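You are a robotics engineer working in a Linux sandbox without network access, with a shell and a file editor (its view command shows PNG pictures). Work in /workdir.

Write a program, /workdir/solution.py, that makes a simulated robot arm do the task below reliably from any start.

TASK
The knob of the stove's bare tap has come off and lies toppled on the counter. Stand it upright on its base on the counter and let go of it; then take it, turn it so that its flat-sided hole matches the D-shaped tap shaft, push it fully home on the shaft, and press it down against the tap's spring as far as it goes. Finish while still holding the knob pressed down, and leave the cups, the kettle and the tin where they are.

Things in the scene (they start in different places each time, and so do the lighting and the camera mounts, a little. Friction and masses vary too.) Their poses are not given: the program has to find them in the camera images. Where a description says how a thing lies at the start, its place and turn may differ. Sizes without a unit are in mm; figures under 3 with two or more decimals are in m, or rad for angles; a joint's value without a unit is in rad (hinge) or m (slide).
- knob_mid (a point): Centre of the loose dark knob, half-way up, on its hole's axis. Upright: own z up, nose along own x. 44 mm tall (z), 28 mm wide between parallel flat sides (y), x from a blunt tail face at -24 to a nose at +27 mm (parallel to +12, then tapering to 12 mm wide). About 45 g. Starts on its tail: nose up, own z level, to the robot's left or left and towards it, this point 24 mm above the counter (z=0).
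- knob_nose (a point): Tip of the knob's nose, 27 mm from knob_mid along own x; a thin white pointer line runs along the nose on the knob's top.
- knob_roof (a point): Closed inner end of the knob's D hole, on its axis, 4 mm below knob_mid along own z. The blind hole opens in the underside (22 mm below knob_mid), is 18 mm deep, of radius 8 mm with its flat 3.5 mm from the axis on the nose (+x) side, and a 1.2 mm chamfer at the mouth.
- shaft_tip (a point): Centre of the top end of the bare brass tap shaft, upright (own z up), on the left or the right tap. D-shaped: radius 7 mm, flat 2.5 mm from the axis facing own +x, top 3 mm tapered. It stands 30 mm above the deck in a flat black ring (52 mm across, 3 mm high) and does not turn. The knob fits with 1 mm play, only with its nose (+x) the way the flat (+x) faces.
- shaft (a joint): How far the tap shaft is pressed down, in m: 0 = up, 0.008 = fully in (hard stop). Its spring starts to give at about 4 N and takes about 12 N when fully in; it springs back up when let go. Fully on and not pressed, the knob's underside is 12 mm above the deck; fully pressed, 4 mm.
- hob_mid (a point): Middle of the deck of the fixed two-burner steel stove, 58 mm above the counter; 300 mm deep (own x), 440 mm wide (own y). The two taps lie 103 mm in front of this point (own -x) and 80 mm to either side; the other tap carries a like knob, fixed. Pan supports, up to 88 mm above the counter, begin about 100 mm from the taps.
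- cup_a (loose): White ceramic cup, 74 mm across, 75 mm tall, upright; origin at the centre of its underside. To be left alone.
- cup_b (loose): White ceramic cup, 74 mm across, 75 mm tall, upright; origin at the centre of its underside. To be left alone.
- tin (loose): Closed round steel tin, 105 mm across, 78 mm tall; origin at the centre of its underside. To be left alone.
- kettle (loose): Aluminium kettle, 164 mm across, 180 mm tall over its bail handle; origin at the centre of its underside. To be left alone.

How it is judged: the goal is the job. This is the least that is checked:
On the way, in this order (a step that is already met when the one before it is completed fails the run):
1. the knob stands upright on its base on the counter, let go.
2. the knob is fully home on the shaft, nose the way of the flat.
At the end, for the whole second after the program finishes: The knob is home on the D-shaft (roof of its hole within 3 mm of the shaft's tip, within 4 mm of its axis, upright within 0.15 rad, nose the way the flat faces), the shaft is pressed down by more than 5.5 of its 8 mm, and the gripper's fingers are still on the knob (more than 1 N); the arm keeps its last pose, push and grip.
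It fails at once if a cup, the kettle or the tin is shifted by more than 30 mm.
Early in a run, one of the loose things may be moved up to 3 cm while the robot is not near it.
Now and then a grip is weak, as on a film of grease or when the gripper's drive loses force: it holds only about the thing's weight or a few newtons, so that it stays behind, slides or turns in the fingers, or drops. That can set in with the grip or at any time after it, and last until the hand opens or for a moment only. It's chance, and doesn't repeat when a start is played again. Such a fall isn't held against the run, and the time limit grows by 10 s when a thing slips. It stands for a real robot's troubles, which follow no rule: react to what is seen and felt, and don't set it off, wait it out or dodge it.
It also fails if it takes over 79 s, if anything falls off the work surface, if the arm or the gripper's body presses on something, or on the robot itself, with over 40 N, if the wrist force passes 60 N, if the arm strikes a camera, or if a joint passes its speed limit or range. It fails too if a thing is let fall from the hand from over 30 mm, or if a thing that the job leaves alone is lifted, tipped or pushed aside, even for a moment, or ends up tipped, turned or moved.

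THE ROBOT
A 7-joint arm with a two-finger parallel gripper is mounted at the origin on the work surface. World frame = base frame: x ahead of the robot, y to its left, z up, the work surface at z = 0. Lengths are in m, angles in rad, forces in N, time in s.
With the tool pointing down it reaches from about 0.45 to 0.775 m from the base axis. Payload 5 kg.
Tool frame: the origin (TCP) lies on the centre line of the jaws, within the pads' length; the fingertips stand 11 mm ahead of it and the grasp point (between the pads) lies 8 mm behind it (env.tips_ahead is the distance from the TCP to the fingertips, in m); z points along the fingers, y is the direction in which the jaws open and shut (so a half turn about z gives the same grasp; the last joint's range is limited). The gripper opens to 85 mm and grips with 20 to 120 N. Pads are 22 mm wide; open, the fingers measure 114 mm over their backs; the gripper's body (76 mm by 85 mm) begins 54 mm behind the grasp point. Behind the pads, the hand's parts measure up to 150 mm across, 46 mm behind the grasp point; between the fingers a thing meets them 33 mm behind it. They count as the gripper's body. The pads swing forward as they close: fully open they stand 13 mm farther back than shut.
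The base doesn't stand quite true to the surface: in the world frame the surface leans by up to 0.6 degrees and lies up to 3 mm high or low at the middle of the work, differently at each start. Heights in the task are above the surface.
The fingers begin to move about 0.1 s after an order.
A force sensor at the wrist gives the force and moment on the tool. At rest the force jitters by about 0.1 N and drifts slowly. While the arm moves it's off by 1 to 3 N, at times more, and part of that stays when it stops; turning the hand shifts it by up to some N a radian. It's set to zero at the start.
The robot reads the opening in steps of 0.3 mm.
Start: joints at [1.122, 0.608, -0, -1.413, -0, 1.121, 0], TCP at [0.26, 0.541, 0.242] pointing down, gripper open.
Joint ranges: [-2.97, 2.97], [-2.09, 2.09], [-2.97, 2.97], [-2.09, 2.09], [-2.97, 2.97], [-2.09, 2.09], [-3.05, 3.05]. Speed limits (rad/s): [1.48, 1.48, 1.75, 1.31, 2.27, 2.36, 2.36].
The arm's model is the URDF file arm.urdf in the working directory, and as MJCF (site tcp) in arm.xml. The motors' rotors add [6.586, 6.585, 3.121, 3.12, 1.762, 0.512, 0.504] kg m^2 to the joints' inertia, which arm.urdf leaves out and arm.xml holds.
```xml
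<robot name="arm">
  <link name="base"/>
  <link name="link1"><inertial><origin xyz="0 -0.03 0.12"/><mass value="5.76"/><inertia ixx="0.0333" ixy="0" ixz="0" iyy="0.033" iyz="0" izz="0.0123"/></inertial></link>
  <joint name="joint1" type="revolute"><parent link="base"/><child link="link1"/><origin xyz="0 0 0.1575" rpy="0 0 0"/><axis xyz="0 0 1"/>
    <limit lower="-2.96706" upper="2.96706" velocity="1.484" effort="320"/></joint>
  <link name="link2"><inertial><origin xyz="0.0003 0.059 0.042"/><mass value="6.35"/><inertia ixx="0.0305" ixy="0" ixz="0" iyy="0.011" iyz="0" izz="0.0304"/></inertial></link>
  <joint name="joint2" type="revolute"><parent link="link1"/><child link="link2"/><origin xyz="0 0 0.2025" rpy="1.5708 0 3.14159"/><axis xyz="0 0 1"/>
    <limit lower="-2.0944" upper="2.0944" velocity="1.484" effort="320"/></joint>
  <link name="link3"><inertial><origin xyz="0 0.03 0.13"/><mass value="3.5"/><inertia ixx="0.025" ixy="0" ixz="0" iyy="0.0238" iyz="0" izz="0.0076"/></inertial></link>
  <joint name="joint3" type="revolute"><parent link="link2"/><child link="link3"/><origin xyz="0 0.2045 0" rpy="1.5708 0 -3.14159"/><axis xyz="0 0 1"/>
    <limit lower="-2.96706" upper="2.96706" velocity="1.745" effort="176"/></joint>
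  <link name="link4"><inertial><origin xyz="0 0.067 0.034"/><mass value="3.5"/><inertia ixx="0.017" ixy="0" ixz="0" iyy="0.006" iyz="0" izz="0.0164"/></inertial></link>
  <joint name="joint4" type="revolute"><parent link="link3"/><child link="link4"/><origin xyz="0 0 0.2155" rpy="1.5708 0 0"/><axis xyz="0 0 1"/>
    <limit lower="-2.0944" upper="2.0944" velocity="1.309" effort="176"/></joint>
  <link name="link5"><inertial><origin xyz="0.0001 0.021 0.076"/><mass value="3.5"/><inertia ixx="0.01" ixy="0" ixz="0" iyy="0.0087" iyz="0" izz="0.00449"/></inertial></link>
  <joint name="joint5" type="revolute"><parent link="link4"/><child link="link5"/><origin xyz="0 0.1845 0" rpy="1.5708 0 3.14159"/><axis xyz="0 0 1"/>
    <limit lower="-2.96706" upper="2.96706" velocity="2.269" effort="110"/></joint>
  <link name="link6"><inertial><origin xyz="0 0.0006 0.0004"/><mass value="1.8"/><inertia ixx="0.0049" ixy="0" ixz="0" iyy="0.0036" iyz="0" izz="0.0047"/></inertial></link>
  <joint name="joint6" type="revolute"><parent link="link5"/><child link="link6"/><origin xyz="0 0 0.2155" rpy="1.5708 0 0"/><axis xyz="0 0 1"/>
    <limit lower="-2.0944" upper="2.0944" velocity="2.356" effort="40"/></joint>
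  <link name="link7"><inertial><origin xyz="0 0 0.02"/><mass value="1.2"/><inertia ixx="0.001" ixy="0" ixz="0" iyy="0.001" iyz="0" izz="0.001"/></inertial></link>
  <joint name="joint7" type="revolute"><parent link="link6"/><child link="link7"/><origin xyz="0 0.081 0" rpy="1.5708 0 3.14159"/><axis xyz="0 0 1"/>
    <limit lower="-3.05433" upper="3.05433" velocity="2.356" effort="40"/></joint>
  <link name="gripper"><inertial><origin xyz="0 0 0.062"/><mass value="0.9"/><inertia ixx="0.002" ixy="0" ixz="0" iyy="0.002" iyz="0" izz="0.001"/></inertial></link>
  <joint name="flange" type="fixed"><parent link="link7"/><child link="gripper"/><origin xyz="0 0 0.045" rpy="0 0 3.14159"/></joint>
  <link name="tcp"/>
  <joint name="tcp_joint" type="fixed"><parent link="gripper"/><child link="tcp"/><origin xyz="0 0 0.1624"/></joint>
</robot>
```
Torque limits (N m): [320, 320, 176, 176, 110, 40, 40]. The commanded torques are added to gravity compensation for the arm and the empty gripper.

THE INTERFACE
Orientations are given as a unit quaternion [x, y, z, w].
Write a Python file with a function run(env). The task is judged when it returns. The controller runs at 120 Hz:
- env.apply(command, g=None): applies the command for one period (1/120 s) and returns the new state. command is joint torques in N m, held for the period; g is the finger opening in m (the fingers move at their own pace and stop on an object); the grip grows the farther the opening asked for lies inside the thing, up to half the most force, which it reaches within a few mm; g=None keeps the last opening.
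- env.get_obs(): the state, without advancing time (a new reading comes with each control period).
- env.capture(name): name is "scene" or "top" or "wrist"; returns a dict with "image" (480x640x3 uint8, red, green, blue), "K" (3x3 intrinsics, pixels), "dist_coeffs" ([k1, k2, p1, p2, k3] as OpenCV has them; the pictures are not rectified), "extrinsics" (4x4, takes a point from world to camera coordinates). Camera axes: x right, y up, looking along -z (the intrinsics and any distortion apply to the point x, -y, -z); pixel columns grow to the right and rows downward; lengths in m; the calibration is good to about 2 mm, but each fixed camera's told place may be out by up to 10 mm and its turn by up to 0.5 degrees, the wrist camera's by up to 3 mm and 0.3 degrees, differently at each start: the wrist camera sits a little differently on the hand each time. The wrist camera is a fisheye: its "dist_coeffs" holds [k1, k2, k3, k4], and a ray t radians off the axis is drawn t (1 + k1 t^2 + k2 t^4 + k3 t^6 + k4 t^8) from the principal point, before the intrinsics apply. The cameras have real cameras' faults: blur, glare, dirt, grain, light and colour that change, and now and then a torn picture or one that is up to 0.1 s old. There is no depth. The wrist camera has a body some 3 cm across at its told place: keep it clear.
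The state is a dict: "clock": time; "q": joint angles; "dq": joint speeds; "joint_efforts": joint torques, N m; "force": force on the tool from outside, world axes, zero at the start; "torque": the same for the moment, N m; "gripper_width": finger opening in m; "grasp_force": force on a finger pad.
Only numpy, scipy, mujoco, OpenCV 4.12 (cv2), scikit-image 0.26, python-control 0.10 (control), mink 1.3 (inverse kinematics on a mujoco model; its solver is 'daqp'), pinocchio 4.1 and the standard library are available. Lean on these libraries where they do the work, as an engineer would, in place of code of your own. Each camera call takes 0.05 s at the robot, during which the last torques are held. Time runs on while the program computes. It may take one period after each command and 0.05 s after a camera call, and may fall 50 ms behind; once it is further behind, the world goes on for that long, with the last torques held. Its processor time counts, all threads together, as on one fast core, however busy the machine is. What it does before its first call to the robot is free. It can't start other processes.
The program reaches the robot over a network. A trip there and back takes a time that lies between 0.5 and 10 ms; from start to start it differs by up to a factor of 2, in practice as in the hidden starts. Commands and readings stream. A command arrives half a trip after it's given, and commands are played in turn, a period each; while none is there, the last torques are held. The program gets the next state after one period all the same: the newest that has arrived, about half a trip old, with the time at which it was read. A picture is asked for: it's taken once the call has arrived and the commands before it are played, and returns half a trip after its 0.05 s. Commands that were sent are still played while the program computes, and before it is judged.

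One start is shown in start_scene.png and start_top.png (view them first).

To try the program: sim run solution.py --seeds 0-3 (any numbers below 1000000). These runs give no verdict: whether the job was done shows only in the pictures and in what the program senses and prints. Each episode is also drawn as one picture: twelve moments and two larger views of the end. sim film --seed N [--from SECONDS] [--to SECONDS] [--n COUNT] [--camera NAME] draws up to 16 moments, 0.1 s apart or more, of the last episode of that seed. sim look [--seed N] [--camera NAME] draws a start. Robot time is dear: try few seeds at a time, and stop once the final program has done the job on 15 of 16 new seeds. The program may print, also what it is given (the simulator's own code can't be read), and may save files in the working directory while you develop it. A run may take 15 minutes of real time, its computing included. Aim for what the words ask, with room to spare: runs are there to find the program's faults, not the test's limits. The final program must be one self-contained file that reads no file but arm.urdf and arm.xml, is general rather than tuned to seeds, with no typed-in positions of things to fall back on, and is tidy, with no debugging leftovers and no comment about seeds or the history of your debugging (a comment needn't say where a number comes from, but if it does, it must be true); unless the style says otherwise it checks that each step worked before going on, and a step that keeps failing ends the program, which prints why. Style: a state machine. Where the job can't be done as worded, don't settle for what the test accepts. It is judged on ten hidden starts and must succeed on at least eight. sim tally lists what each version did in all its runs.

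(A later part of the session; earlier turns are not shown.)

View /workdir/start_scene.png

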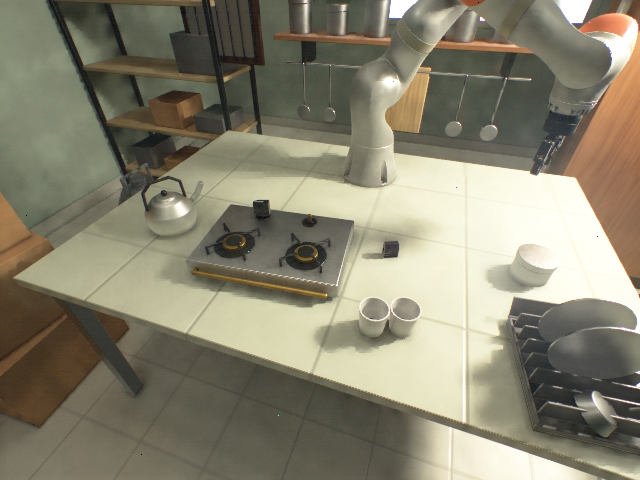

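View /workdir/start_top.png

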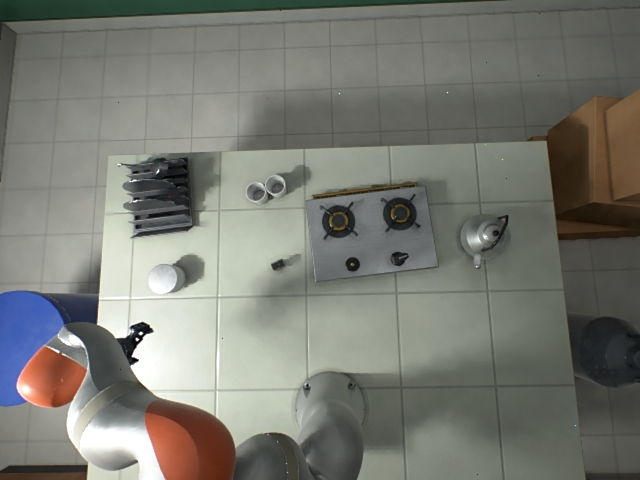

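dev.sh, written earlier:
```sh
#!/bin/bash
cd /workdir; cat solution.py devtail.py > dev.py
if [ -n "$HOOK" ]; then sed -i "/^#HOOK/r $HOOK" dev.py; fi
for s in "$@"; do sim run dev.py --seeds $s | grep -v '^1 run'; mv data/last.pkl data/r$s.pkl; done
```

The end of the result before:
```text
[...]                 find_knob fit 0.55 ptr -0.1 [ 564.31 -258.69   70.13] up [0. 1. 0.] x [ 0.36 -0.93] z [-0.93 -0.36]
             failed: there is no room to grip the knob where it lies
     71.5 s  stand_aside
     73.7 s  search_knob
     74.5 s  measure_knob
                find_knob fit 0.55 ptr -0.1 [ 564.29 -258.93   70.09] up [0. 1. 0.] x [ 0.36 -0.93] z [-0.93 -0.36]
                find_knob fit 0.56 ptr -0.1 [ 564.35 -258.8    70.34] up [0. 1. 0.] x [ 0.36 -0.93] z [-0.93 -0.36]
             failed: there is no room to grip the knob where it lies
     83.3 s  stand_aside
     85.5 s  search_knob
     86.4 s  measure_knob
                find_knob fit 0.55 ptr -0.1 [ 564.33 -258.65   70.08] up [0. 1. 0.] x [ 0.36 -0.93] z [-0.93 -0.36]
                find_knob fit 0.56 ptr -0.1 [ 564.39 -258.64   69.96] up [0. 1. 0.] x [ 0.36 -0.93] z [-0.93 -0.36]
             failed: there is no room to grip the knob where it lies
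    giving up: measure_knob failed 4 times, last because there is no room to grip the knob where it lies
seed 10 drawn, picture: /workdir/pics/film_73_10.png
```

```bash
cd /workdir; python - <<'E'
import sys;sys.path.insert(0,'/tmp')
from off import *
T=[]
for s in (6,9,10):
  k=0
  for n,a,r in load(s)[1]:
    if n=='find_knob' and abs(r[-1].R[2,1])>.5 and len(a[0])==4 and k<1:
        k+=1
        for v in a[0]: T.append(draw(v,np.vstack([knob_outline(v,r[-1])[0],place(r[-1],POINTER)]),80,480))
sheet(T,4)
E
```

View /tmp/T.png

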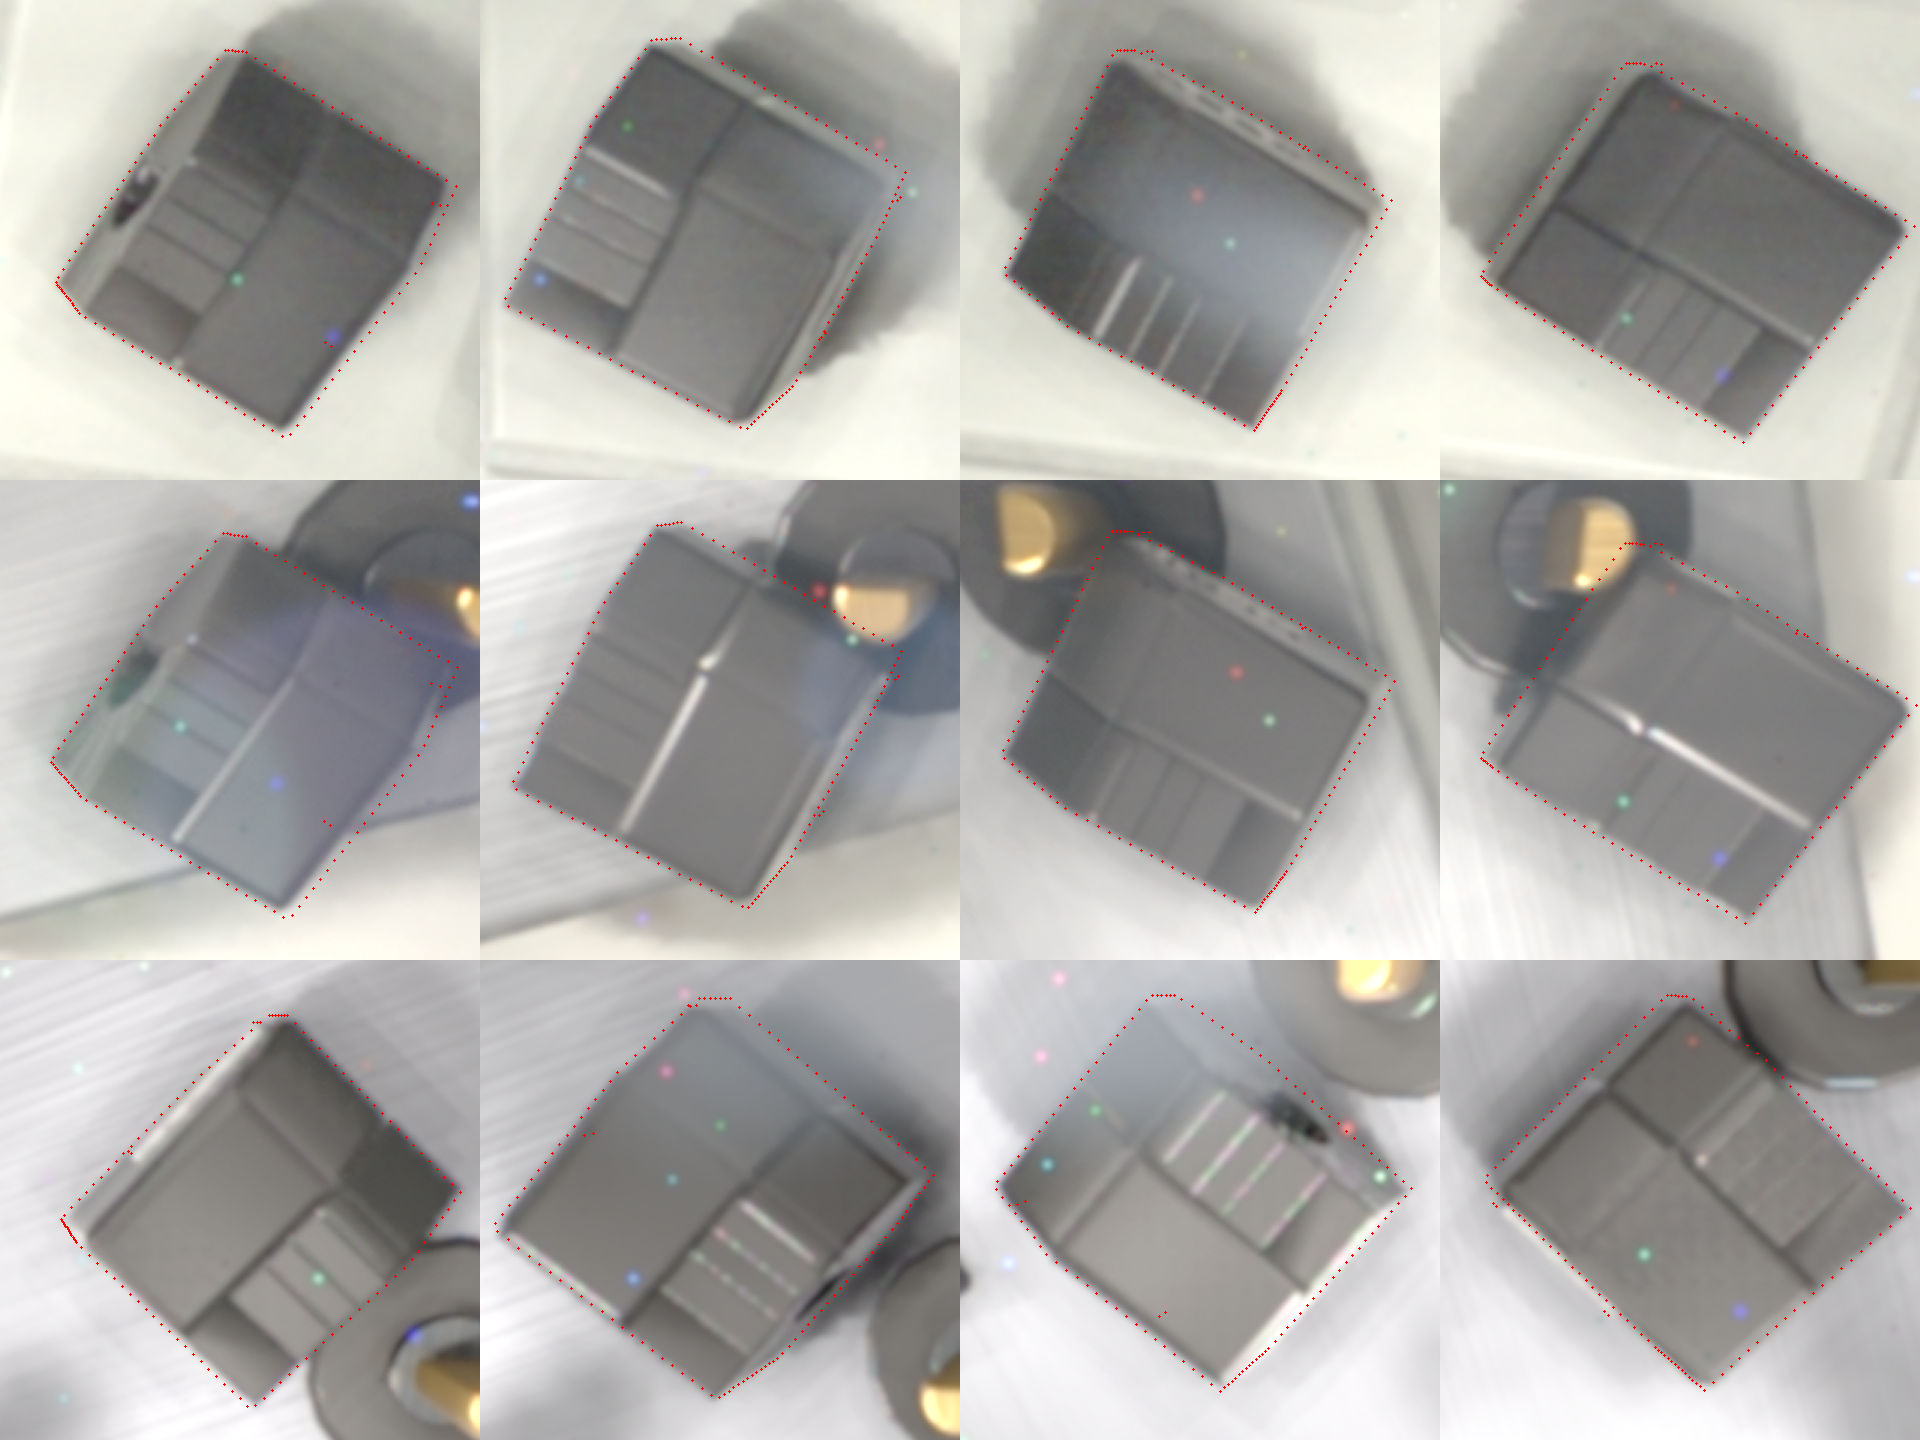

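```bash
cd /workdir; python - <<'E'
import sys;sys.path.insert(0,'/tmp')
from ed import Ed
r=Ed()
r.cut("    votes = []\n","Sighting =",'''    contrast, plainest = 0.0, 0.0
    for view in views:
        facing = unit(view.eye - patch[6, 5]) @ knob.R[:, 2]
        if facing > 0.1:
            grey = view.sample(view.project(patch))
            flanks = np.maximum(grey[:2].mean(0), grey[-2:].mean(0))
            contrast, plainest = max(contrast, np.median(grey[4:9].max(0) - flanks)), max(plainest, facing)
    return np.interp(contrast, [0.02, 0.12], [-plainest if plainest > 0.35 else 0, 1])


''')
r.cut("        guess, floor = self.knob.p, self.floor_at","        if seen.fit < 0.3:",'''        guess, floor = self.knob.p, self.floor_at(self.knob.p)
        yaw = heading(self.knob.R[:, 0]) if self.knob.R[2, 2] > 0.5 else heading(guess)
        views = []
        for extra_turn in (0, -np.sign(wrap(yaw - heading(guess)) + 0.1) * np.pi / 2):
            first = np.sign((self.arm.pose().p - guess) @ pointing_down(yaw + extra_turn)[:, 1])
            for side in (first, -first):
                views.append(self.view_of(guess, yaw + extra_turn, 0.08 * side, 0.035, floor + 0.115))
            seen = find_knob(views, guess, floor, self.expected, self.tick)
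            if seen.fit > 0.25:
                guess = seen.pose.p
            if seen.fit > 0.4:
                break
        if seen.fit > 0.3 and abs(seen.pose.R[2, 2]) < 0.5 and seen.pointer < 0.5 and not seen.expected:
            # Top or underside? Look at one of the two faces from well in front of it.
            face = seen.pose.R[:, 2] * np.sign(seen.pose.R[:, 2] @ self.arm.pose().R[:, 0])
            views.append(self.view_of(guess, heading(face), 0.0, 0.14, floor + 0.09))
            seen = find_knob(views, guess, floor, None, self.tick)
''')
r('''    def set_map(self, known, clutter):
        """Clutter is kept well clear of where there is a choice, but does not bar a tight grip from above."""
        everything = np.maximum(known, 0.18 * clutter)
''','''    def set_map(self, known, clutter):
        """Clutter counts as a steep mound as tall as the kettle, but does not bar a tight grip from above."""
        inwards = cv2.distanceTransform(clutter.astype(np.uint8), cv2.DIST_L2, 5) * BENCH.step
        everything = np.maximum(known, clutter * np.minimum(0.06 + 1.5 * inwards, KETTLE_HEIGHT))
''')
r("CUP, TIN = (0.037, 0.075), (0.0525, 0.078)\n","CUP, TIN = (0.037, 0.075), (0.0525, 0.078)\nKETTLE_HEIGHT = 0.18\n")
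r.cut("        parts = [(burner","        return heights",'''        support = np.linspace(-0.06, 0.06, 13)[:, None]
        supports = level(np.vstack([b + support * [1, side] for b in BURNERS for side in (1, -1)]), 0)
        parts = [(p, 0.009, 0.03) for p in supports] + [(b, 0.045, 0.03) for b in level(BURNERS, 0)]
        for centre, radius, height in parts + [(self.taps[0], 0.008, SHAFT_HEIGHT), (self.taps[1], 0.028, 0.056)]:
            self.tick()
            heights[BENCH.distance(place(self.stove, centre)) < radius] = DECK_HEIGHT + height
''')
r.cut("        spots = self.knob_spots(views, self.counter) *","        for xy in self.wrong","""        spots = self.knob_spots(views, self.counter) * beside_stove
        if self.first_place is not None:
            # The knob has been dropped: it is a spot that was not there at first, unless it is back in its place.
            new = (self.knob_spots(views, self.counter, self.first_views) * beside_stove
                   + self.knob_spots(views, self.counter + DECK_HEIGHT, self.first_views) * self.on_deck(BENCH.xy, 0))
            spots = np.where(BENCH.distance(self.first_place) < 0.08, spots, new)
""")
r("spots * (REACH < 0.83))","spots * (REACH < 0.83) * (BENCH.xy[..., 0] > 0.15))")
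r("darkness < 0.25","darkness < 0.2")
r("AS_TOPPLED if self.grip_width is None else None","AS_TOPPLED if self.first_place is None else None")
r.s=r.s.replace("bare_deck","first_views")
r("        self.plan = None\n","        self.first_place = None     # where it lay when it was first gripped\n        self.plan = None\n")
r("        arm, in_hand = self.arm, compose(inverse(grip), self.knob)\n","        arm, in_hand = self.arm, compose(inverse(grip), self.knob)\n        if self.first_place is None:\n            self.first_place = self.knob.p\n")
r.cut("        arm.move_fingers(0.06)","        nearby =","""        arm.opening = max(arm.obs["gripper_width"], 0.06)
        lift = self.floor_at(now.p) + 0.07 - now.p[2]
        if lift > 0:
            arm.move_fingers(arm.opening)
            arm.line(raised(now, lift))
""")
r.save()
E
for x in "11 0.45" "10 1.05" "12 0.7"; do set -- $x; sed "s/DELAY/$2/" /tmp/drop.py > /tmp/h.py; HOOK=/tmp/h.py ./dev.sh $1 | grep -v 'find_marks\|find_flat\|intersect\|survey\|measure_tap'; done
```

```text
seed 11: ran (67.54 s, 0.53 s of it while the program computed)
  peaks (forces smoothed over 0.04 s; joint_speed as a share of its limit): {'wrist_N': 27.2, 'joint_speed': 0.78}
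  printed:
      6.7 s  search_knob
      7.5 s  measure_knob
                find_knob fit 0.60 ptr 1.0 [405.24 364.36  15.8 ] up [ 1.  0. -0.] x [-0.  0.] z [-0.57  0.82]
     11.2 s  roll
     18.7 s  measure_knob
                find_knob fit 0.57 ptr 1.0 [407.71 361.16  13.07] up [0. 0. 1.] x [ 0.56 -0.83] z [0. 0.]
     22.4 s  take
     25.5 s  carry
       INJECT drop at [460.83 276.78  76.63]
             failed: the knob has slipped out of the hand
     27.3 s  withdraw
     27.3 s  stand_aside
     29.2 s  search_knob
     30.1 s  measure_knob
                find_knob fit 0.65 ptr 0.0 [573.69 111.31   8.91] up [0. 1. 0.] x [ 0.31 -0.95] z [-0.95 -0.31]
                find_knob fit 0.64 ptr 1.0 [573.6  111.42   8.86] up [ 0. -1. -0.] x [ 0.31 -0.95] z [0.95 0.31]
     36.3 s  shift
     42.4 s  measure_knob
                find_knob fit 0.64 ptr 0.0 [458.37 240.15   8.07] up [ 0. -1. -0.] x [ 0.3  -0.95] z [0.95 0.3 ]
     46.1 s  roll
     54.1 s  measure_knob
                find_knob fit 0.57 ptr 1.0 [491.87 275.69  13.71] up [0. 0. 1.] x [-0.19 -0.98] z [0. 0.]
     57.9 s  take
     61.0 s  carry
     63.4 s  fit_on_shaft
     64.3 s  press
             knob 25.7 of 26 mm down, slid -0.0 mm, 21.8 N felt, grip 62 N
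     66.2 s  done: the knob is home and held pressed down
       final offset [0.19 0.2  0.35] F [ 0.28  0.77 21.79] wrist mean 124 max gap 0.083
seed 11 drawn, picture: /workdir/pics/film_74_11.png
seed 10: ran (84.43 s, 0.68 s of it while the program computed)
  peaks (forces smoothed over 0.04 s; joint_speed as a share of its limit): {'wrist_N': 28.0, 'joint_speed': 0.78}
  printed:
      7.1 s  search_knob
      7.9 s  measure_knob
                find_knob fit 0.59 ptr 1.0 [583.48 382.11  23.98] up [ 1.  0. -0.] x [-0.  0.] z [-0.48  0.88]
     11.5 s  shift
     17.8 s  measure_knob
                find_knob fit 0.62 ptr 1.0 [544.68 248.72  23.36] up [ 1.  0. -0.] x [-0.  0.] z [-0.49  0.87]
     20.5 s  roll
     28.0 s  measure_knob
                find_knob fit 0.56 ptr 1.0 [547.13 245.41  20.05] up [0. 0. 1.] x [ 0.49 -0.87] z [0. 0.]
     31.6 s  take
             failed: the grip is weak
     34.4 s  put_back
     36.4 s  measure_knob
                find_knob fit 0.56 ptr 1.0 [546.77 245.17  20.26] up [0. 0. 1.] x [ 0.49 -0.87] z [0. 0.]
     39.7 s  take
     42.8 s  carry
       INJECT drop at [ 576.54 -145.61  185.38]
             failed: the knob has slipped out of the hand
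     44.8 s  withdraw
     44.8 s  stand_aside
     47.0 s  search_knob
     47.9 s  measure_knob
                find_knob fit 0.60 ptr 0.0 [ 544.51 -229.22   69.71] up [0. 1. 0.] x [ 0.24 -0.97] z [-0.97 -0.24]
                find_knob fit 0.60 ptr 0.0 [ 544.56 -229.62   69.39] up [0. 1. 0.] x [ 0.24 -0.97] z [-0.97 -0.24]
     54.3 s  shift
     61.3 s  measure_knob
                find_knob fit 0.63 ptr 0.0 [ 264.68 -439.49   12.95] up [0. 1. 0.] x [ 0.24 -0.97] z [-0.97 -0.24]
     64.1 s  roll
     71.2 s  measure_knob
                find_knob fit 0.56 ptr 1.0 [ 269.4  -438.76   19.54] up [0. 0. 1.] x [ 0.25 -0.97] z [0. 0.]
     75.0 s  take
     78.1 s  carry
     80.3 s  fit_on_shaft
     81.2 s  press
             knob 26.9 of 26 mm down, slid -0.8 mm, 22.2 N felt, grip 62 N
     83.1 s  done: the knob is home and held pressed down
       final offset [-0.03  0.14 -0.13] F [ 0.84  0.3  21.78] wrist mean 119 max gap 0.075
seed 10 drawn, picture: /workdir/pics/film_75_10.png
seed 12: ran (71.37 s, 0.97 s of it while the program computed)
  peaks (forces smoothed over 0.04 s; joint_speed as a share of its limit): {'wrist_N': 27.68, 'joint_speed': 0.78}
  printed:
      7.0 s  search_knob
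      7.9 s  measure_knob
                find_knob fit 0.53 ptr 1.0 [385.18 308.33  23.11] up [ 1.  0. -0.] x [-0.  0.] z [-0.49  0.87]
     11.6 s  roll
     19.4 s  measure_knob
                find_knob fit 0.62 ptr 1.0 [385.11 308.65  19.62] up [0. 0. 1.] x [ 0.47 -0.88] z [0. 0.]
     23.0 s  take
     26.1 s  carry
       INJECT drop at [494.26 129.49 152.37]
             failed: the knob has slipped out of the hand
     28.1 s  withdraw
     28.1 s  stand_aside
     30.2 s  search_knob
     31.1 s  measure_knob
                find_knob fit 0.39 ptr 0.0 [562.02 -31.95  70.73] up [0. 1. 0.] x [-0.17 -0.98] z [-0.98  0.17]
                find_knob fit 0.34 ptr 1.0 [562.35 -33.56  73.97] up [ 0. -1. -0.] x [-0.18 -0.98] z [ 0.98 -0.18]
     39.6 s  shift
     46.5 s  measure_knob
                find_knob fit 0.44 ptr 1.0 [556.27 267.28  16.21] up [ 0. -1. -0.] x [-0.21 -0.98] z [ 0.98 -0.21]
     49.5 s  roll
     57.6 s  measure_knob
                find_knob fit 0.62 ptr 1.0 [563.71 266.47  21.87] up [0. 0. 1.] x [-0.18 -0.98] z [0. 0.]
     61.5 s  take
     64.7 s  carry
     67.3 s  fit_on_shaft
     68.2 s  press
             knob 25.1 of 26 mm down, slid 0.1 mm, 22.2 N felt, grip 62 N
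     70.1 s  done: the knob is home and held pressed down
       final offset [0.21 0.14 0.75] F [ 0.93  0.26 21.88] wrist mean 6 max gap 0.083
seed 12 drawn, picture: /workdir/pics/film_76_12.png
```

```bash
cd /workdir; python - <<'E'
import sys;sys.path.insert(0,'/tmp')
from ed import Ed
r=Ed()
r("""        self.fixed_camera_errors[:] = 0
""","""        if self.taps is not None:
            self.travel(self.park)
        self.fixed_camera_errors[:] = 0
""")
r("""            views.append(self.view_of(guess, heading(guess) + yaw, aside,""","""            yaw += heading(guess) + 0.4 * self.failures["measure_tap"]
            views.append(self.view_of(guess, yaw, aside,""")
r('''"the views of the tap's ring do not agree", self.survey)''','''"the views of the tap's ring do not agree")''')
r("state, failures, visits = self.survey, Counter(), Counter()","state, visits = self.survey, Counter()")
r("                failures[name] += 1","                self.failures[name] += 1");r("if failures[name] >=","if self.failures[name] >=");r("failed {failures[name]} times","failed {self.MOST_FAILURES} times")
r("        self.wrong_spots = []\n","        self.wrong_spots = []\n        self.failures = Counter()\n")
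r("REACH = BENCH.distance((0, 0))\n","REACH = BENCH.distance((0, 0))\nIN_FRONT = BENCH.xy[..., 0] > 0.25\n")
r("(BENCH.xy[..., 0] > 0.15))","IN_FRONT)")
r("        merit = np.minimum(room, 0.17) - 0.25 * BENCH.distance(knob.p) - (np.abs(REACH - 0.58) > 0.07)\n","        handy = IN_FRONT & (np.abs(REACH - 0.58) < 0.07)\n        merit = handy + np.minimum(room, 0.17) - 0.25 * BENCH.distance(knob.p)\n")
r.save()
E
cat > /tmp/err.py <<'E'
_mt=Job.measure_tap
def measure_tap(self):
    r=_mt(self); self.shaft=Pose(self.shaft.p+self.shaft.R@np.array(OFF),turn(YAW)@self.shaft.R); return r
Job.measure_tap=measure_tap
E
for x in "13 [0.0035,-0.002,0] 0.0" "14 [-0.001,0.001,0] 0.3"; do set -- $x; sed "s/OFF/$2/;s/YAW/$3/" /tmp/err.py > /tmp/h.py; HOOK=/tmp/h.py ./dev.sh $1 | grep -v 'find_marks\|find_flat\|intersect\|survey\|measure_tap'; done
```

```text
seed 13: ran (32.48 s, 0.11 s of it while the program computed)
  peaks (forces smoothed over 0.04 s; joint_speed as a share of its limit): {'wrist_N': 27.89, 'joint_speed': 0.78}
  printed:
      6.9 s  search_knob
      7.8 s  measure_knob
                find_knob fit 0.63 ptr 1.0 [454.5  188.97  25.06] up [ 1.  0. -0.] x [-0.  0.] z [-0.67  0.74]
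     11.3 s  roll
     19.2 s  measure_knob
                find_knob fit 0.57 ptr 1.0 [491.7  223.21  21.68] up [0. 0. 1.] x [ 0.68 -0.73] z [0. 0.]
     22.8 s  take
     25.9 s  carry
     28.4 s  fit_on_shaft
     29.4 s  press
             knob 24.8 of 26 mm down, slid -0.0 mm, 21.7 N felt, grip 62 N
     31.2 s  done: the knob is home and held pressed down
       final offset [-1.46  1.38  1.21] F [ 2.    0.41 21.92] wrist mean 95 max gap 0.067
seed 13 drawn, picture: /workdir/pics/film_77_13.png
seed 14: ran (32.32 s, 0.2 s of it while the program computed)
  peaks (forces smoothed over 0.04 s; joint_speed as a share of its limit): {'wrist_N': 27.57, 'joint_speed': 0.78}
  printed:
      6.8 s  search_knob
      7.7 s  measure_knob
                find_knob fit 0.63 ptr 1.0 [478.68 346.35  20.66] up [ 1.  0. -0.] x [-0.  0.] z [-0.6  0.8]
     11.3 s  roll
     18.7 s  measure_knob
                find_knob fit 0.61 ptr 1.0 [480.06 344.76  16.95] up [0. 0. 1.] x [ 0.59 -0.8 ] z [0. 0.]
     22.4 s  take
     25.5 s  carry
     28.2 s  fit_on_shaft
     29.1 s  press
             knob 26.4 of 26 mm down, slid -0.0 mm, 21.7 N felt, grip 62 N
     31.0 s  done: the knob is home and held pressed down
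       final offset [ 1.13 -0.32 -0.45] F [ 0.66 -0.36 21.72] wrist mean 66 max gap 0.067
seed 14 drawn, picture: /workdir/pics/film_78_14.png
```

```bash
cd /workdir; awk 'length>120{print FILENAME": "FNR": "length}' solution.py; sed -n '/^class Job/,$p' solution.py; python - <<'E'
import re,collections
s=open('/workdir/solution.py').read()
c=collections.Counter(re.findall(r'[A-Za-z_]\w+',s))
print([n for n in set(re.findall(r'def (\w+)',s))|set(re.findall(r'\b[A-Z][A-Z_]{3,}\b',s))|set(re.findall(r'self\.(\w+) =',s)) if c[n]<2])
E
```

```text
class Job:
    """The state machine. Each state is a method that returns the next state, or raises StepFailed."""

    MOST_FAILURES, MOST_VISITS = 4, 12

    def __init__(self, env):
        self.arm = Arm(env)
        self.tick = self.arm.tick
        self.park = self.arm.pose()
        self.camera = place(inverse(self.park), self.arm.look("wrist").eye)
        self.planner = Planner(self.arm, self.camera)
        self.fixed_camera_errors = np.zeros((2, 3))
        self.stove = self.taps = self.first_views = None
        self.shaft = None           # pose of the shaft's tip, x towards the flat
        self.counter = 0.0          # height of the counter where the knob was last seen on it
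        self.knob = None            # the knob's pose where it was last seen or set down
        self.expected = None        # the rotation that the next look should find it in, if known
        self.first_place = None     # where it lay when it was first gripped
        self.plan = None
        self.stood_up = False
        self.in_hand = None         # the knob's pose in the tool frame while it is held
        self.grip_width = None
        self.marks_at_grip = None
        self.put_back_to = None
        self.wrong_spots = []
        self.failures = Counter()

    def run(self):
        state, visits = self.survey, Counter()
        while state is not None:
            name = state.__name__
            visits[name] += 1
            if visits[name] > self.MOST_VISITS:
                print(f"giving up: the job keeps coming back to {name}")
                return
            print(f"{self.arm.obs['clock']:5.1f} s  {name}")
            try:
                state = state()
            except StepFailed as failure:
                self.failures[name] += 1
                print(f"         failed: {failure}")
                if self.failures[name] >= self.MOST_FAILURES:
                    print(f"giving up: {name} failed {self.MOST_FAILURES} times, last because {failure}")
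                    return
                state = failure.retry or self.fallback(state)
        print(f"{self.arm.obs['clock']:5.1f} s  done: the knob is home and held pressed down")

    def fallback(self, state):
        if self.shaft is None:
            return state
        return self.withdraw if self.in_hand is None else self.put_back

    # States.

    def survey(self):
        """Find the stove and its bare tap with the fixed cameras."""
        if self.taps is not None:
            self.travel(self.park)
        self.fixed_camera_errors[:] = 0
        views = self.fixed_views()
        (fit, self.stove), (other_fit, other) = (find_stove(view, self.tick) for view in views)
        if min(fit, other_fit) < 0.5 or np.linalg.norm(other.p - self.stove.p) > 0.06:
            raise StepFailed("the fixed cameras do not agree on the stove")
        self.fixed_camera_errors[1] = self.stove.p - other.p
        views[1].eye = views[1].eye + self.fixed_camera_errors[1]
        self.taps = sorted(level(TAPS, 0), key=lambda tap: -bareness(views, place(self.stove, tap)))
        self.first_views = views
        self.planner.set_map(self.stove_heights(), np.zeros_like(REACH))
        return self.measure_tap

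    def measure_tap(self):
        """Look at the tap from three sides, for the shaft's pose and the wrist camera's true place."""
        arm, guess = self.arm, place(self.stove, self.taps[0]) + RING_HEIGHT / 2 * Z
        arm.mount_error, views, sightings = np.zeros(3), [], []
        for yaw, aside, ahead in ((0.5, 0.0, 0.005), (-1.1, 0.055, 0.025), (-1.1, -0.055, 0.025)):
            yaw += heading(guess) + 0.4 * self.failures["measure_tap"]
            views.append(self.view_of(guess, yaw, aside, ahead, guess[2] + 0.075))
            centre, fit = find_ring(views[-1], guess, self.tick)
            if fit < 0.3:
                raise StepFailed("the tap's ring is not to be seen", self.survey)
            sightings.append(centre)
            guess = level(centre[:2], guess[2])
        ring, mount_error, miss = intersect_sightings(views, sightings)
        if miss > 0.0008 or np.linalg.norm(mount_error) > 0.008 or abs(ring[2] - guess[2]) > 0.015:
            raise StepFailed("the views of the tap's ring do not agree")
        for view in views:
            view.eye = view.eye + view.axes @ mount_error
        tip = ring + (SHAFT_HEIGHT - RING_HEIGHT / 2) * Z
        flat, agreeing = find_flat(views, tip, self.tick)
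        if agreeing < 2:
            raise StepFailed("the views of the shaft's flat do not agree")
        arm.mount_error, self.shaft = mount_error, Pose(tip, turn(flat))
        self.counter = tip[2] - SHAFT_HEIGHT - DECK_HEIGHT
        offset = level((tip - place(self.stove, self.taps[0]))[:2], 0)
        self.fixed_camera_errors += offset
        for view in self.first_views:
            view.eye = view.eye + offset
        self.stove = Pose(self.stove.p + offset, self.stove.R)
        return self.search_knob

    def search_knob(self):
        """Map the things on the counter and find the likeliest place of the knob."""
        views, beside_stove = self.fixed_views(), ~self.on_deck(BENCH.xy, 0.02) & (REACH > 0.3)
        spots = self.knob_spots(views, self.counter) * beside_stove
        if self.first_place is not None:
            # The knob has been dropped: it is a spot that was not there at first, unless it is back in its place.
            new = (self.knob_spots(views, self.counter, self.first_views) * beside_stove
                   + self.knob_spots(views, self.counter + DECK_HEIGHT, self.first_views) * self.on_deck(BENCH.xy, 0))
            spots = np.where(BENCH.distance(self.first_place) < 0.08, spots, new)
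        for xy in self.wrong_spots:
            spots[BENCH.distance(xy) < 0.06] *= 0.6
        darkness, xy = BENCH.peak(spots * (REACH < 0.83) * IN_FRONT)
        if darkness < 0.2:
            raise StepFailed("the fixed cameras do not show the knob", self.stand_aside)
        heights, unexplained = self.stove_heights(), beside_stove & (BENCH.distance(xy) > 0.04)
        for find, (radius, height), count in ((find_cups, CUP, 2), (find_tin, TIN, 1)):
            for i, centre in enumerate(find(views, beside_stove & (BENCH.distance(xy) > radius + 0.01), self.tick)):
                covered = BENCH.distance(centre) < radius
                heights = np.maximum(heights, height * covered)
                unexplained = unexplained & ~(covered & (i < count))
        self.planner.set_map(heights, find_clutter(views, unexplained, self.tick))
        self.expected = AS_TOPPLED if self.first_place is None else None
        self.knob = resting(xy, AS_TOPPLED, self.floor_at(xy))
        return self.measure_knob

    def measure_knob(self):
        """Find how the knob lies with the wrist camera, and choose what to do with it."""
        guess, floor = self.knob.p, self.floor_at(self.knob.p)
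        yaw = heading(self.knob.R[:, 0]) if self.knob.R[2, 2] > 0.5 else heading(guess)
        views = []
        for extra_turn in (0, -np.sign(wrap(yaw - heading(guess)) + 0.1) * np.pi / 2):
            first = np.sign((self.arm.pose().p - guess) @ pointing_down(yaw + extra_turn)[:, 1])
            for side in (first, -first):
                views.append(self.view_of(guess, yaw + extra_turn, 0.08 * side, 0.035, floor + 0.115))
            seen = find_knob(views, guess, floor, self.expected, self.tick)
            if seen.fit > 0.25:
                guess = seen.pose.p
            if seen.fit > 0.4:
                break
        if seen.fit > 0.3 and abs(seen.pose.R[2, 2]) < 0.5 and seen.pointer < 0.5 and not seen.expected:
            # Top or underside? Look at one of the two faces from well in front of it.
            face = seen.pose.R[:, 2] * np.sign(seen.pose.R[:, 2] @ self.arm.pose().R[:, 0])
            views.append(self.view_of(guess, heading(face), 0.0, 0.14, floor + 0.09))
            seen = find_knob(views, guess, floor, None, self.tick)
        if seen.fit < 0.3:
            self.wrong_spots.append(self.knob.p)
            raise StepFailed("the wrist camera does not find the knob there", self.stand_aside)
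        self.wrong_spots.clear()
        self.knob, self.expected, on_counter = seen.pose, seen.pose.R, not self.on_deck(seen.pose.p, 0)
        upright = self.knob.R[2, 2] > 0.5
        if upright:
            self.knob, _ = fit_outline(
                views, lambda *at: tuple(map(np.vstack, zip(knob_outline(*at), pointer_outline(*at)))),
                self.knob, [0.002, 0.002, 0.002, 0.1], (4, 3, 2), self.tick)
        if on_counter:
            self.counter = floor_under(self.knob)
            self.stood_up |= upright
        if upright and self.stood_up:
            return self.take
        self.plan = self.planner.roll(self.knob, Planner.USUAL) if on_counter else None
        if self.plan is not None:
            return self.roll
        self.plan = self.planner.shift(self.knob, self.counter)
        if self.plan is None:
            raise StepFailed("there is no room to grip the knob where it lies", self.stand_aside)
        return self.shift

    def shift(self):
        """Move the knob to open counter."""
        self.grasp(self.plan.grip)
        self.arm.line(raised(self.plan.grip, 0.015))
        self.check_firm()
        self.travel(raised(self.plan.release, 0.015))
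        self.set_down(self.plan.release)
        return self.measure_knob

    def roll(self):
        """Turn the knob a quarter, just above the counter, and let go of it."""
        self.grasp(self.plan.grip)
        self.arm.line(raised(self.plan.grip, Planner.ROLL_LIFT))
        self.check_firm()
        self.arm.line(raised(self.plan.release, Planner.ROLL_LIFT))
        self.set_down(self.plan.release)
        return self.measure_knob

    def take(self):
        """Grip the upright knob from above, the camera over its nose, and check that it comes along."""
        grip = grip_from_above(self.knob, self.knob.R[:, 1])
        if self.planner.clearance([grip], Planner.TIGHT) < 0:
            raise StepFailed("there is no room to grip the knob where it stands", self.stand_aside)
        self.grasp(grip)
        self.marks_at_grip = self.marks()
        if self.at_shaft(self.knob.p):
            return self.press
        self.arm.line(raised(grip, 0.012))
        self.check_firm()
        self.check_unmoved()
        return self.carry

    def carry(self):
        """Bring the knob over the shaft, nose the way of the flat."""
        self.travel(self.hand_at_depth(-0.03))
        self.check_unmoved()
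        self.arm.line(self.hand_at_depth(-HOVER))
        self.arm.wait(0.25)
        return self.fit_on_shaft

    def fit_on_shaft(self):
        """Lower the knob softly; if it lands on the shaft's tip, feel about for the hole."""
        arm, goal = self.arm, self.hand_at_depth(HOLE_DEPTH)
        searching = 0.0
        while self.depth() < 0.011:
            radius, phase = 0.001 * searching, 7 * searching
            aim = Pose(goal.p + radius * np.array([np.cos(phase), np.sin(phase), 0]),
                       turn(0.05 * searching * np.sin(4.3 * searching)) @ goal.R)
            push = arm.sink(aim, 0.02, 6.0)
            searching += PERIOD * (push > 5)
            self.check_held()
            if searching > 5:
                arm.line(self.hand_at_depth(-HOVER))
                raise StepFailed("the knob does not go on the shaft")
        return self.press

    def press(self):
        """Push the knob home and the shaft to its stop, then check depth, force and grip."""
        arm, now, full = self.arm, self.arm.pose(), HOLE_DEPTH + SHAFT_TRAVEL
        lowest = self.hand_at_depth(full + 0.003).p[2] - PRESS_FORCE / arm.SOFT_STIFFNESS[2]
        goal, unloaded, steady = Pose(level(now.p[:2], lowest), now.R), arm.obs["force"][2], 0
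        for _ in range(round(3 / PERIOD)):
            steady += arm.sink(goal, 0.02, PRESS_FORCE) > PRESS_FORCE - 1
            if steady * PERIOD > 0.3 or self.depth() > full + 0.005 or not self.firm():
                break
        slide = self.slide()
        self.check_held()
        depth, felt = self.depth() - slide, arm.obs["force"][2] - unloaded
        print(f"         knob {1e3 * depth:.1f} of {1e3 * full:.0f} mm down, slid {1e3 * slide:.1f} mm, "
              f"{felt:.1f} N felt, grip {arm.obs['grasp_force']:.0f} N")
        if abs(depth - full) < 0.0035 and felt > 13 and steady * PERIOD > 0.3 and self.firm():
            return None
        if depth > 0.004 + np.interp(felt, [0, 8], [0, SHAFT_TRAVEL]):
            raise StepFailed("the knob is on the shaft, but not held fully down", self.regrip)
        arm.line(self.hand_at_depth(-0.03))
        raise StepFailed("the knob has not gone on the shaft")

    def regrip(self):
        """Let go of the knob on the shaft and take a fresh grip."""
        arm, now = self.arm, self.arm.pose()
        grip = Pose(level(now.p[:2], self.hand_at_depth(HOLE_DEPTH).p[2]), now.R)
        arm.stiffen()
        arm.move_fingers(0.045)
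        arm.line(grip)
        self.close_fingers()
        return self.press

    def put_back(self):
        """Set a badly held knob down where it was taken from, to grip it anew."""
        self.check_held()
        now = self.arm.pose()
        if not (np.allclose(now.p[:2], self.put_back_to.p[:2], atol=0.005)
                and np.allclose(now.R, self.put_back_to.R, atol=0.02)):
            self.arm.line(raised(now, 0.02))
            self.travel(raised(self.put_back_to, 0.035))
        self.set_down(self.put_back_to)
        return self.measure_knob

    def withdraw(self):
        """Lift the empty hand clear, and look for the knob nearby if it was last there."""
        arm, now = self.arm, self.arm.pose()
        arm.stiffen()
        arm.opening = max(arm.obs["gripper_width"], 0.06)
        lift = self.floor_at(now.p) + 0.07 - now.p[2]
        if lift > 0:
            arm.move_fingers(arm.opening)
            arm.line(raised(now, lift))
        nearby = self.knob is not None and np.linalg.norm((now.p - self.knob.p)[:2]) < 0.06
        return self.measure_knob if nearby else self.stand_aside

    def stand_aside(self):
        """Take the arm out of the fixed cameras' way."""
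        self.travel(self.park)
        return self.search_knob

    # What the states are made of.

    def fixed_views(self):
        views = [self.arm.look(camera) for camera in ("top", "scene")]
        for view, error in zip(views, self.fixed_camera_errors):
            view.eye = view.eye + error
        return views

    def on_deck(self, points, margin):
        return (np.abs((points[..., :2] - self.stove.p[:2]) @ self.stove.R[:2, :2]) < DECK_HALF + margin).all(-1)

    def at_shaft(self, point):
        return np.linalg.norm(point[:2] - self.shaft.p[:2]) < 0.012

    def floor_at(self, point):
        """Height of the underside of a knob that rests at this place."""
        if self.at_shaft(point):
            return self.shaft.p[2] - HOLE_DEPTH
        return self.shaft.p[2] - SHAFT_HEIGHT if self.on_deck(point, 0) else self.counter

    def stove_heights(self):
        heights = DECK_HEIGHT * self.on_deck(BENCH.xy, 0)
        support = np.linspace(-0.06, 0.06, 13)[:, None]
        supports = level(np.vstack([b + support * [1, side] for b in BURNERS for side in (1, -1)]), 0)
        parts = [(p, 0.009, 0.03) for p in supports] + [(b, 0.045, 0.03) for b in level(BURNERS, 0)]
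        for centre, radius, height in parts + [(self.taps[0], 0.008, SHAFT_HEIGHT), (self.taps[1], 0.028, 0.056)]:
            self.tick()
            heights[BENCH.distance(place(self.stove, centre)) < radius] = DECK_HEIGHT + height
        return heights

    def knob_spots(self, views, floor, earlier=None):
        """Over the bench: how dark a spot both fixed cameras see on this floor, less what earlier views had."""
        spots = []
        for i, view in enumerate(views):
            self.tick()
            spots.append(dark_spots(view, floor + 0.02))
            if earlier:
                self.tick()
                spots[i] = (spots[i] - cv2.dilate(dark_spots(earlier[i], floor + 0.02), BENCH.disc(0.005))).clip(0)
        return np.sqrt(spots[0] * cv2.dilate(spots[1], BENCH.disc(0.02)))

    def travel(self, goal):
        """Move the hand over the things; near one of them it leaves and arrives straight up and down."""
        arm = self.arm
        arm.stiffen()
        start = arm.fk(arm.target)
        if self.above_things(start) is not start:
            arm.line(self.above_things(start))
        arrival = self.above_things(goal)
        arm.follow(self.planner.route(arrival, self.load()), 0.7)
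        if arrival is not goal:
            arm.line(goal)

    def load(self):
        return np.zeros((0, 3)) if self.in_hand is None else place(self.in_hand, KNOB_CORNERS)

    def above_things(self, hand):
        """This pose of the hand, raised only if it is not well clear of the map."""
        clearance = self.planner.clearance([hand], Planner.USUAL, self.load())
        return hand if clearance > 0.002 else raised(hand, 0.005 - clearance)

    def view_of(self, target, yaw, aside, ahead, height):
        """A wrist picture from the upright, open hand, the camera that far aside and ahead of the target."""
        R = pointing_down(yaw)
        hand = Pose(level((target + R @ ([ahead, aside, 0] - self.camera))[:2], height), R)
        hand.p[:2] *= np.clip(np.hypot(*hand.p[:2]), 0.43, 0.77) / np.hypot(*hand.p[:2])
        self.arm.opening = FULLY_OPEN
        self.travel(self.above_things(hand))
        return self.arm.look("wrist")

    def grasp(self, grip):
        arm, in_hand = self.arm, compose(inverse(grip), self.knob)
        if self.first_place is None:
            self.first_place = self.knob.p
        self.grip_width = np.ptp(place(in_hand, KNOB_CORNERS)[:, 1])
        arm.opening = min(self.grip_width + 0.026, FULLY_OPEN)
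        self.travel(raised(grip, APPROACH))
        arm.line(grip)
        self.close_fingers()
        self.in_hand, self.put_back_to = in_hand, grip

    def close_fingers(self):
        self.arm.move_fingers(0.0)
        width = self.arm.obs["gripper_width"]
        if abs(width - self.grip_width) > 0.003:
            self.in_hand = None
            raise StepFailed(f"the fingers closed to {1e3 * width:.0f} mm, not on the knob's faces")

    def set_down(self, release):
        """Lower the knob until the floor bears it, or it has slid up in the hand; let go and lift away."""
        arm = self.arm
        arm.wait(0.1)
        unloaded = arm.obs["force"][2]
        for _ in range(round(3 / PERIOD)):
            self.check_held()
            borne = arm.sink(raised(release, -0.012), 0.025, 8.0) > 4.5 and arm.obs["force"][2] - unloaded > 3
            if borne or arm.pose().p[2] < release.p[2] - (0.005 if self.firm() else 0.001):
                break
        else:
            raise StepFailed("the knob does not reach the counter")
        arm.stiffen()
        self.knob, self.in_hand = compose(release, self.in_hand), None
        self.expected = self.knob.R
        arm.move_fingers(min(self.grip_width + 0.026, FULLY_OPEN))
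        arm.line(raised(release, APPROACH))

    def check_held(self):
        if self.arm.obs["gripper_width"] < self.grip_width - 0.006:
            self.in_hand = None
            raise StepFailed("the knob has slipped out of the hand")

    def firm(self):
        return self.arm.obs["grasp_force"] > 12

    def check_firm(self):
        self.check_held()
        if not self.firm():
            raise StepFailed("the grip is weak")

    def check_unmoved(self):
        slide = self.slide()
        self.check_held()
        if abs(slide) > 0.0035:
            raise StepFailed(f"the knob has moved {1e3 * abs(slide):.0f} mm in the hand")

    def marks(self):
        view = self.arm.look("wrist")
        return find_marks(view, compose(self.arm.pose(), self.in_hand))

    def slide(self):
        """How far the upright knob is seen to have slid up between the fingers; 0 if its marks are in shadow."""
        offsets = self.marks()
        sights = place(self.in_hand, MARKS + offsets[:, None] * X) - self.camera
        slides = (offsets - self.marks_at_grip) * sights[:, 2] / sights[:, 0]
        return next((slide for slide in slides if np.isfinite(slide)), 0.0)

    def hand_at_depth(self, depth):
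        """The hand's pose that has the knob's underside this far below the shaft's unpressed tip."""
        return compose(raised(self.shaft, KNOB_HALF_HEIGHT - depth), inverse(self.in_hand))

    def depth(self):
        return self.hand_at_depth(0).p[2] - self.arm.pose().p[2]


def run(env):
    Job(env).run()
['BORDER_CONSTANT', 'TM_CCORR', 'BORDER_REPLICATE', 'INTER_LINEAR', 'MORPH_ELLIPSE']
```

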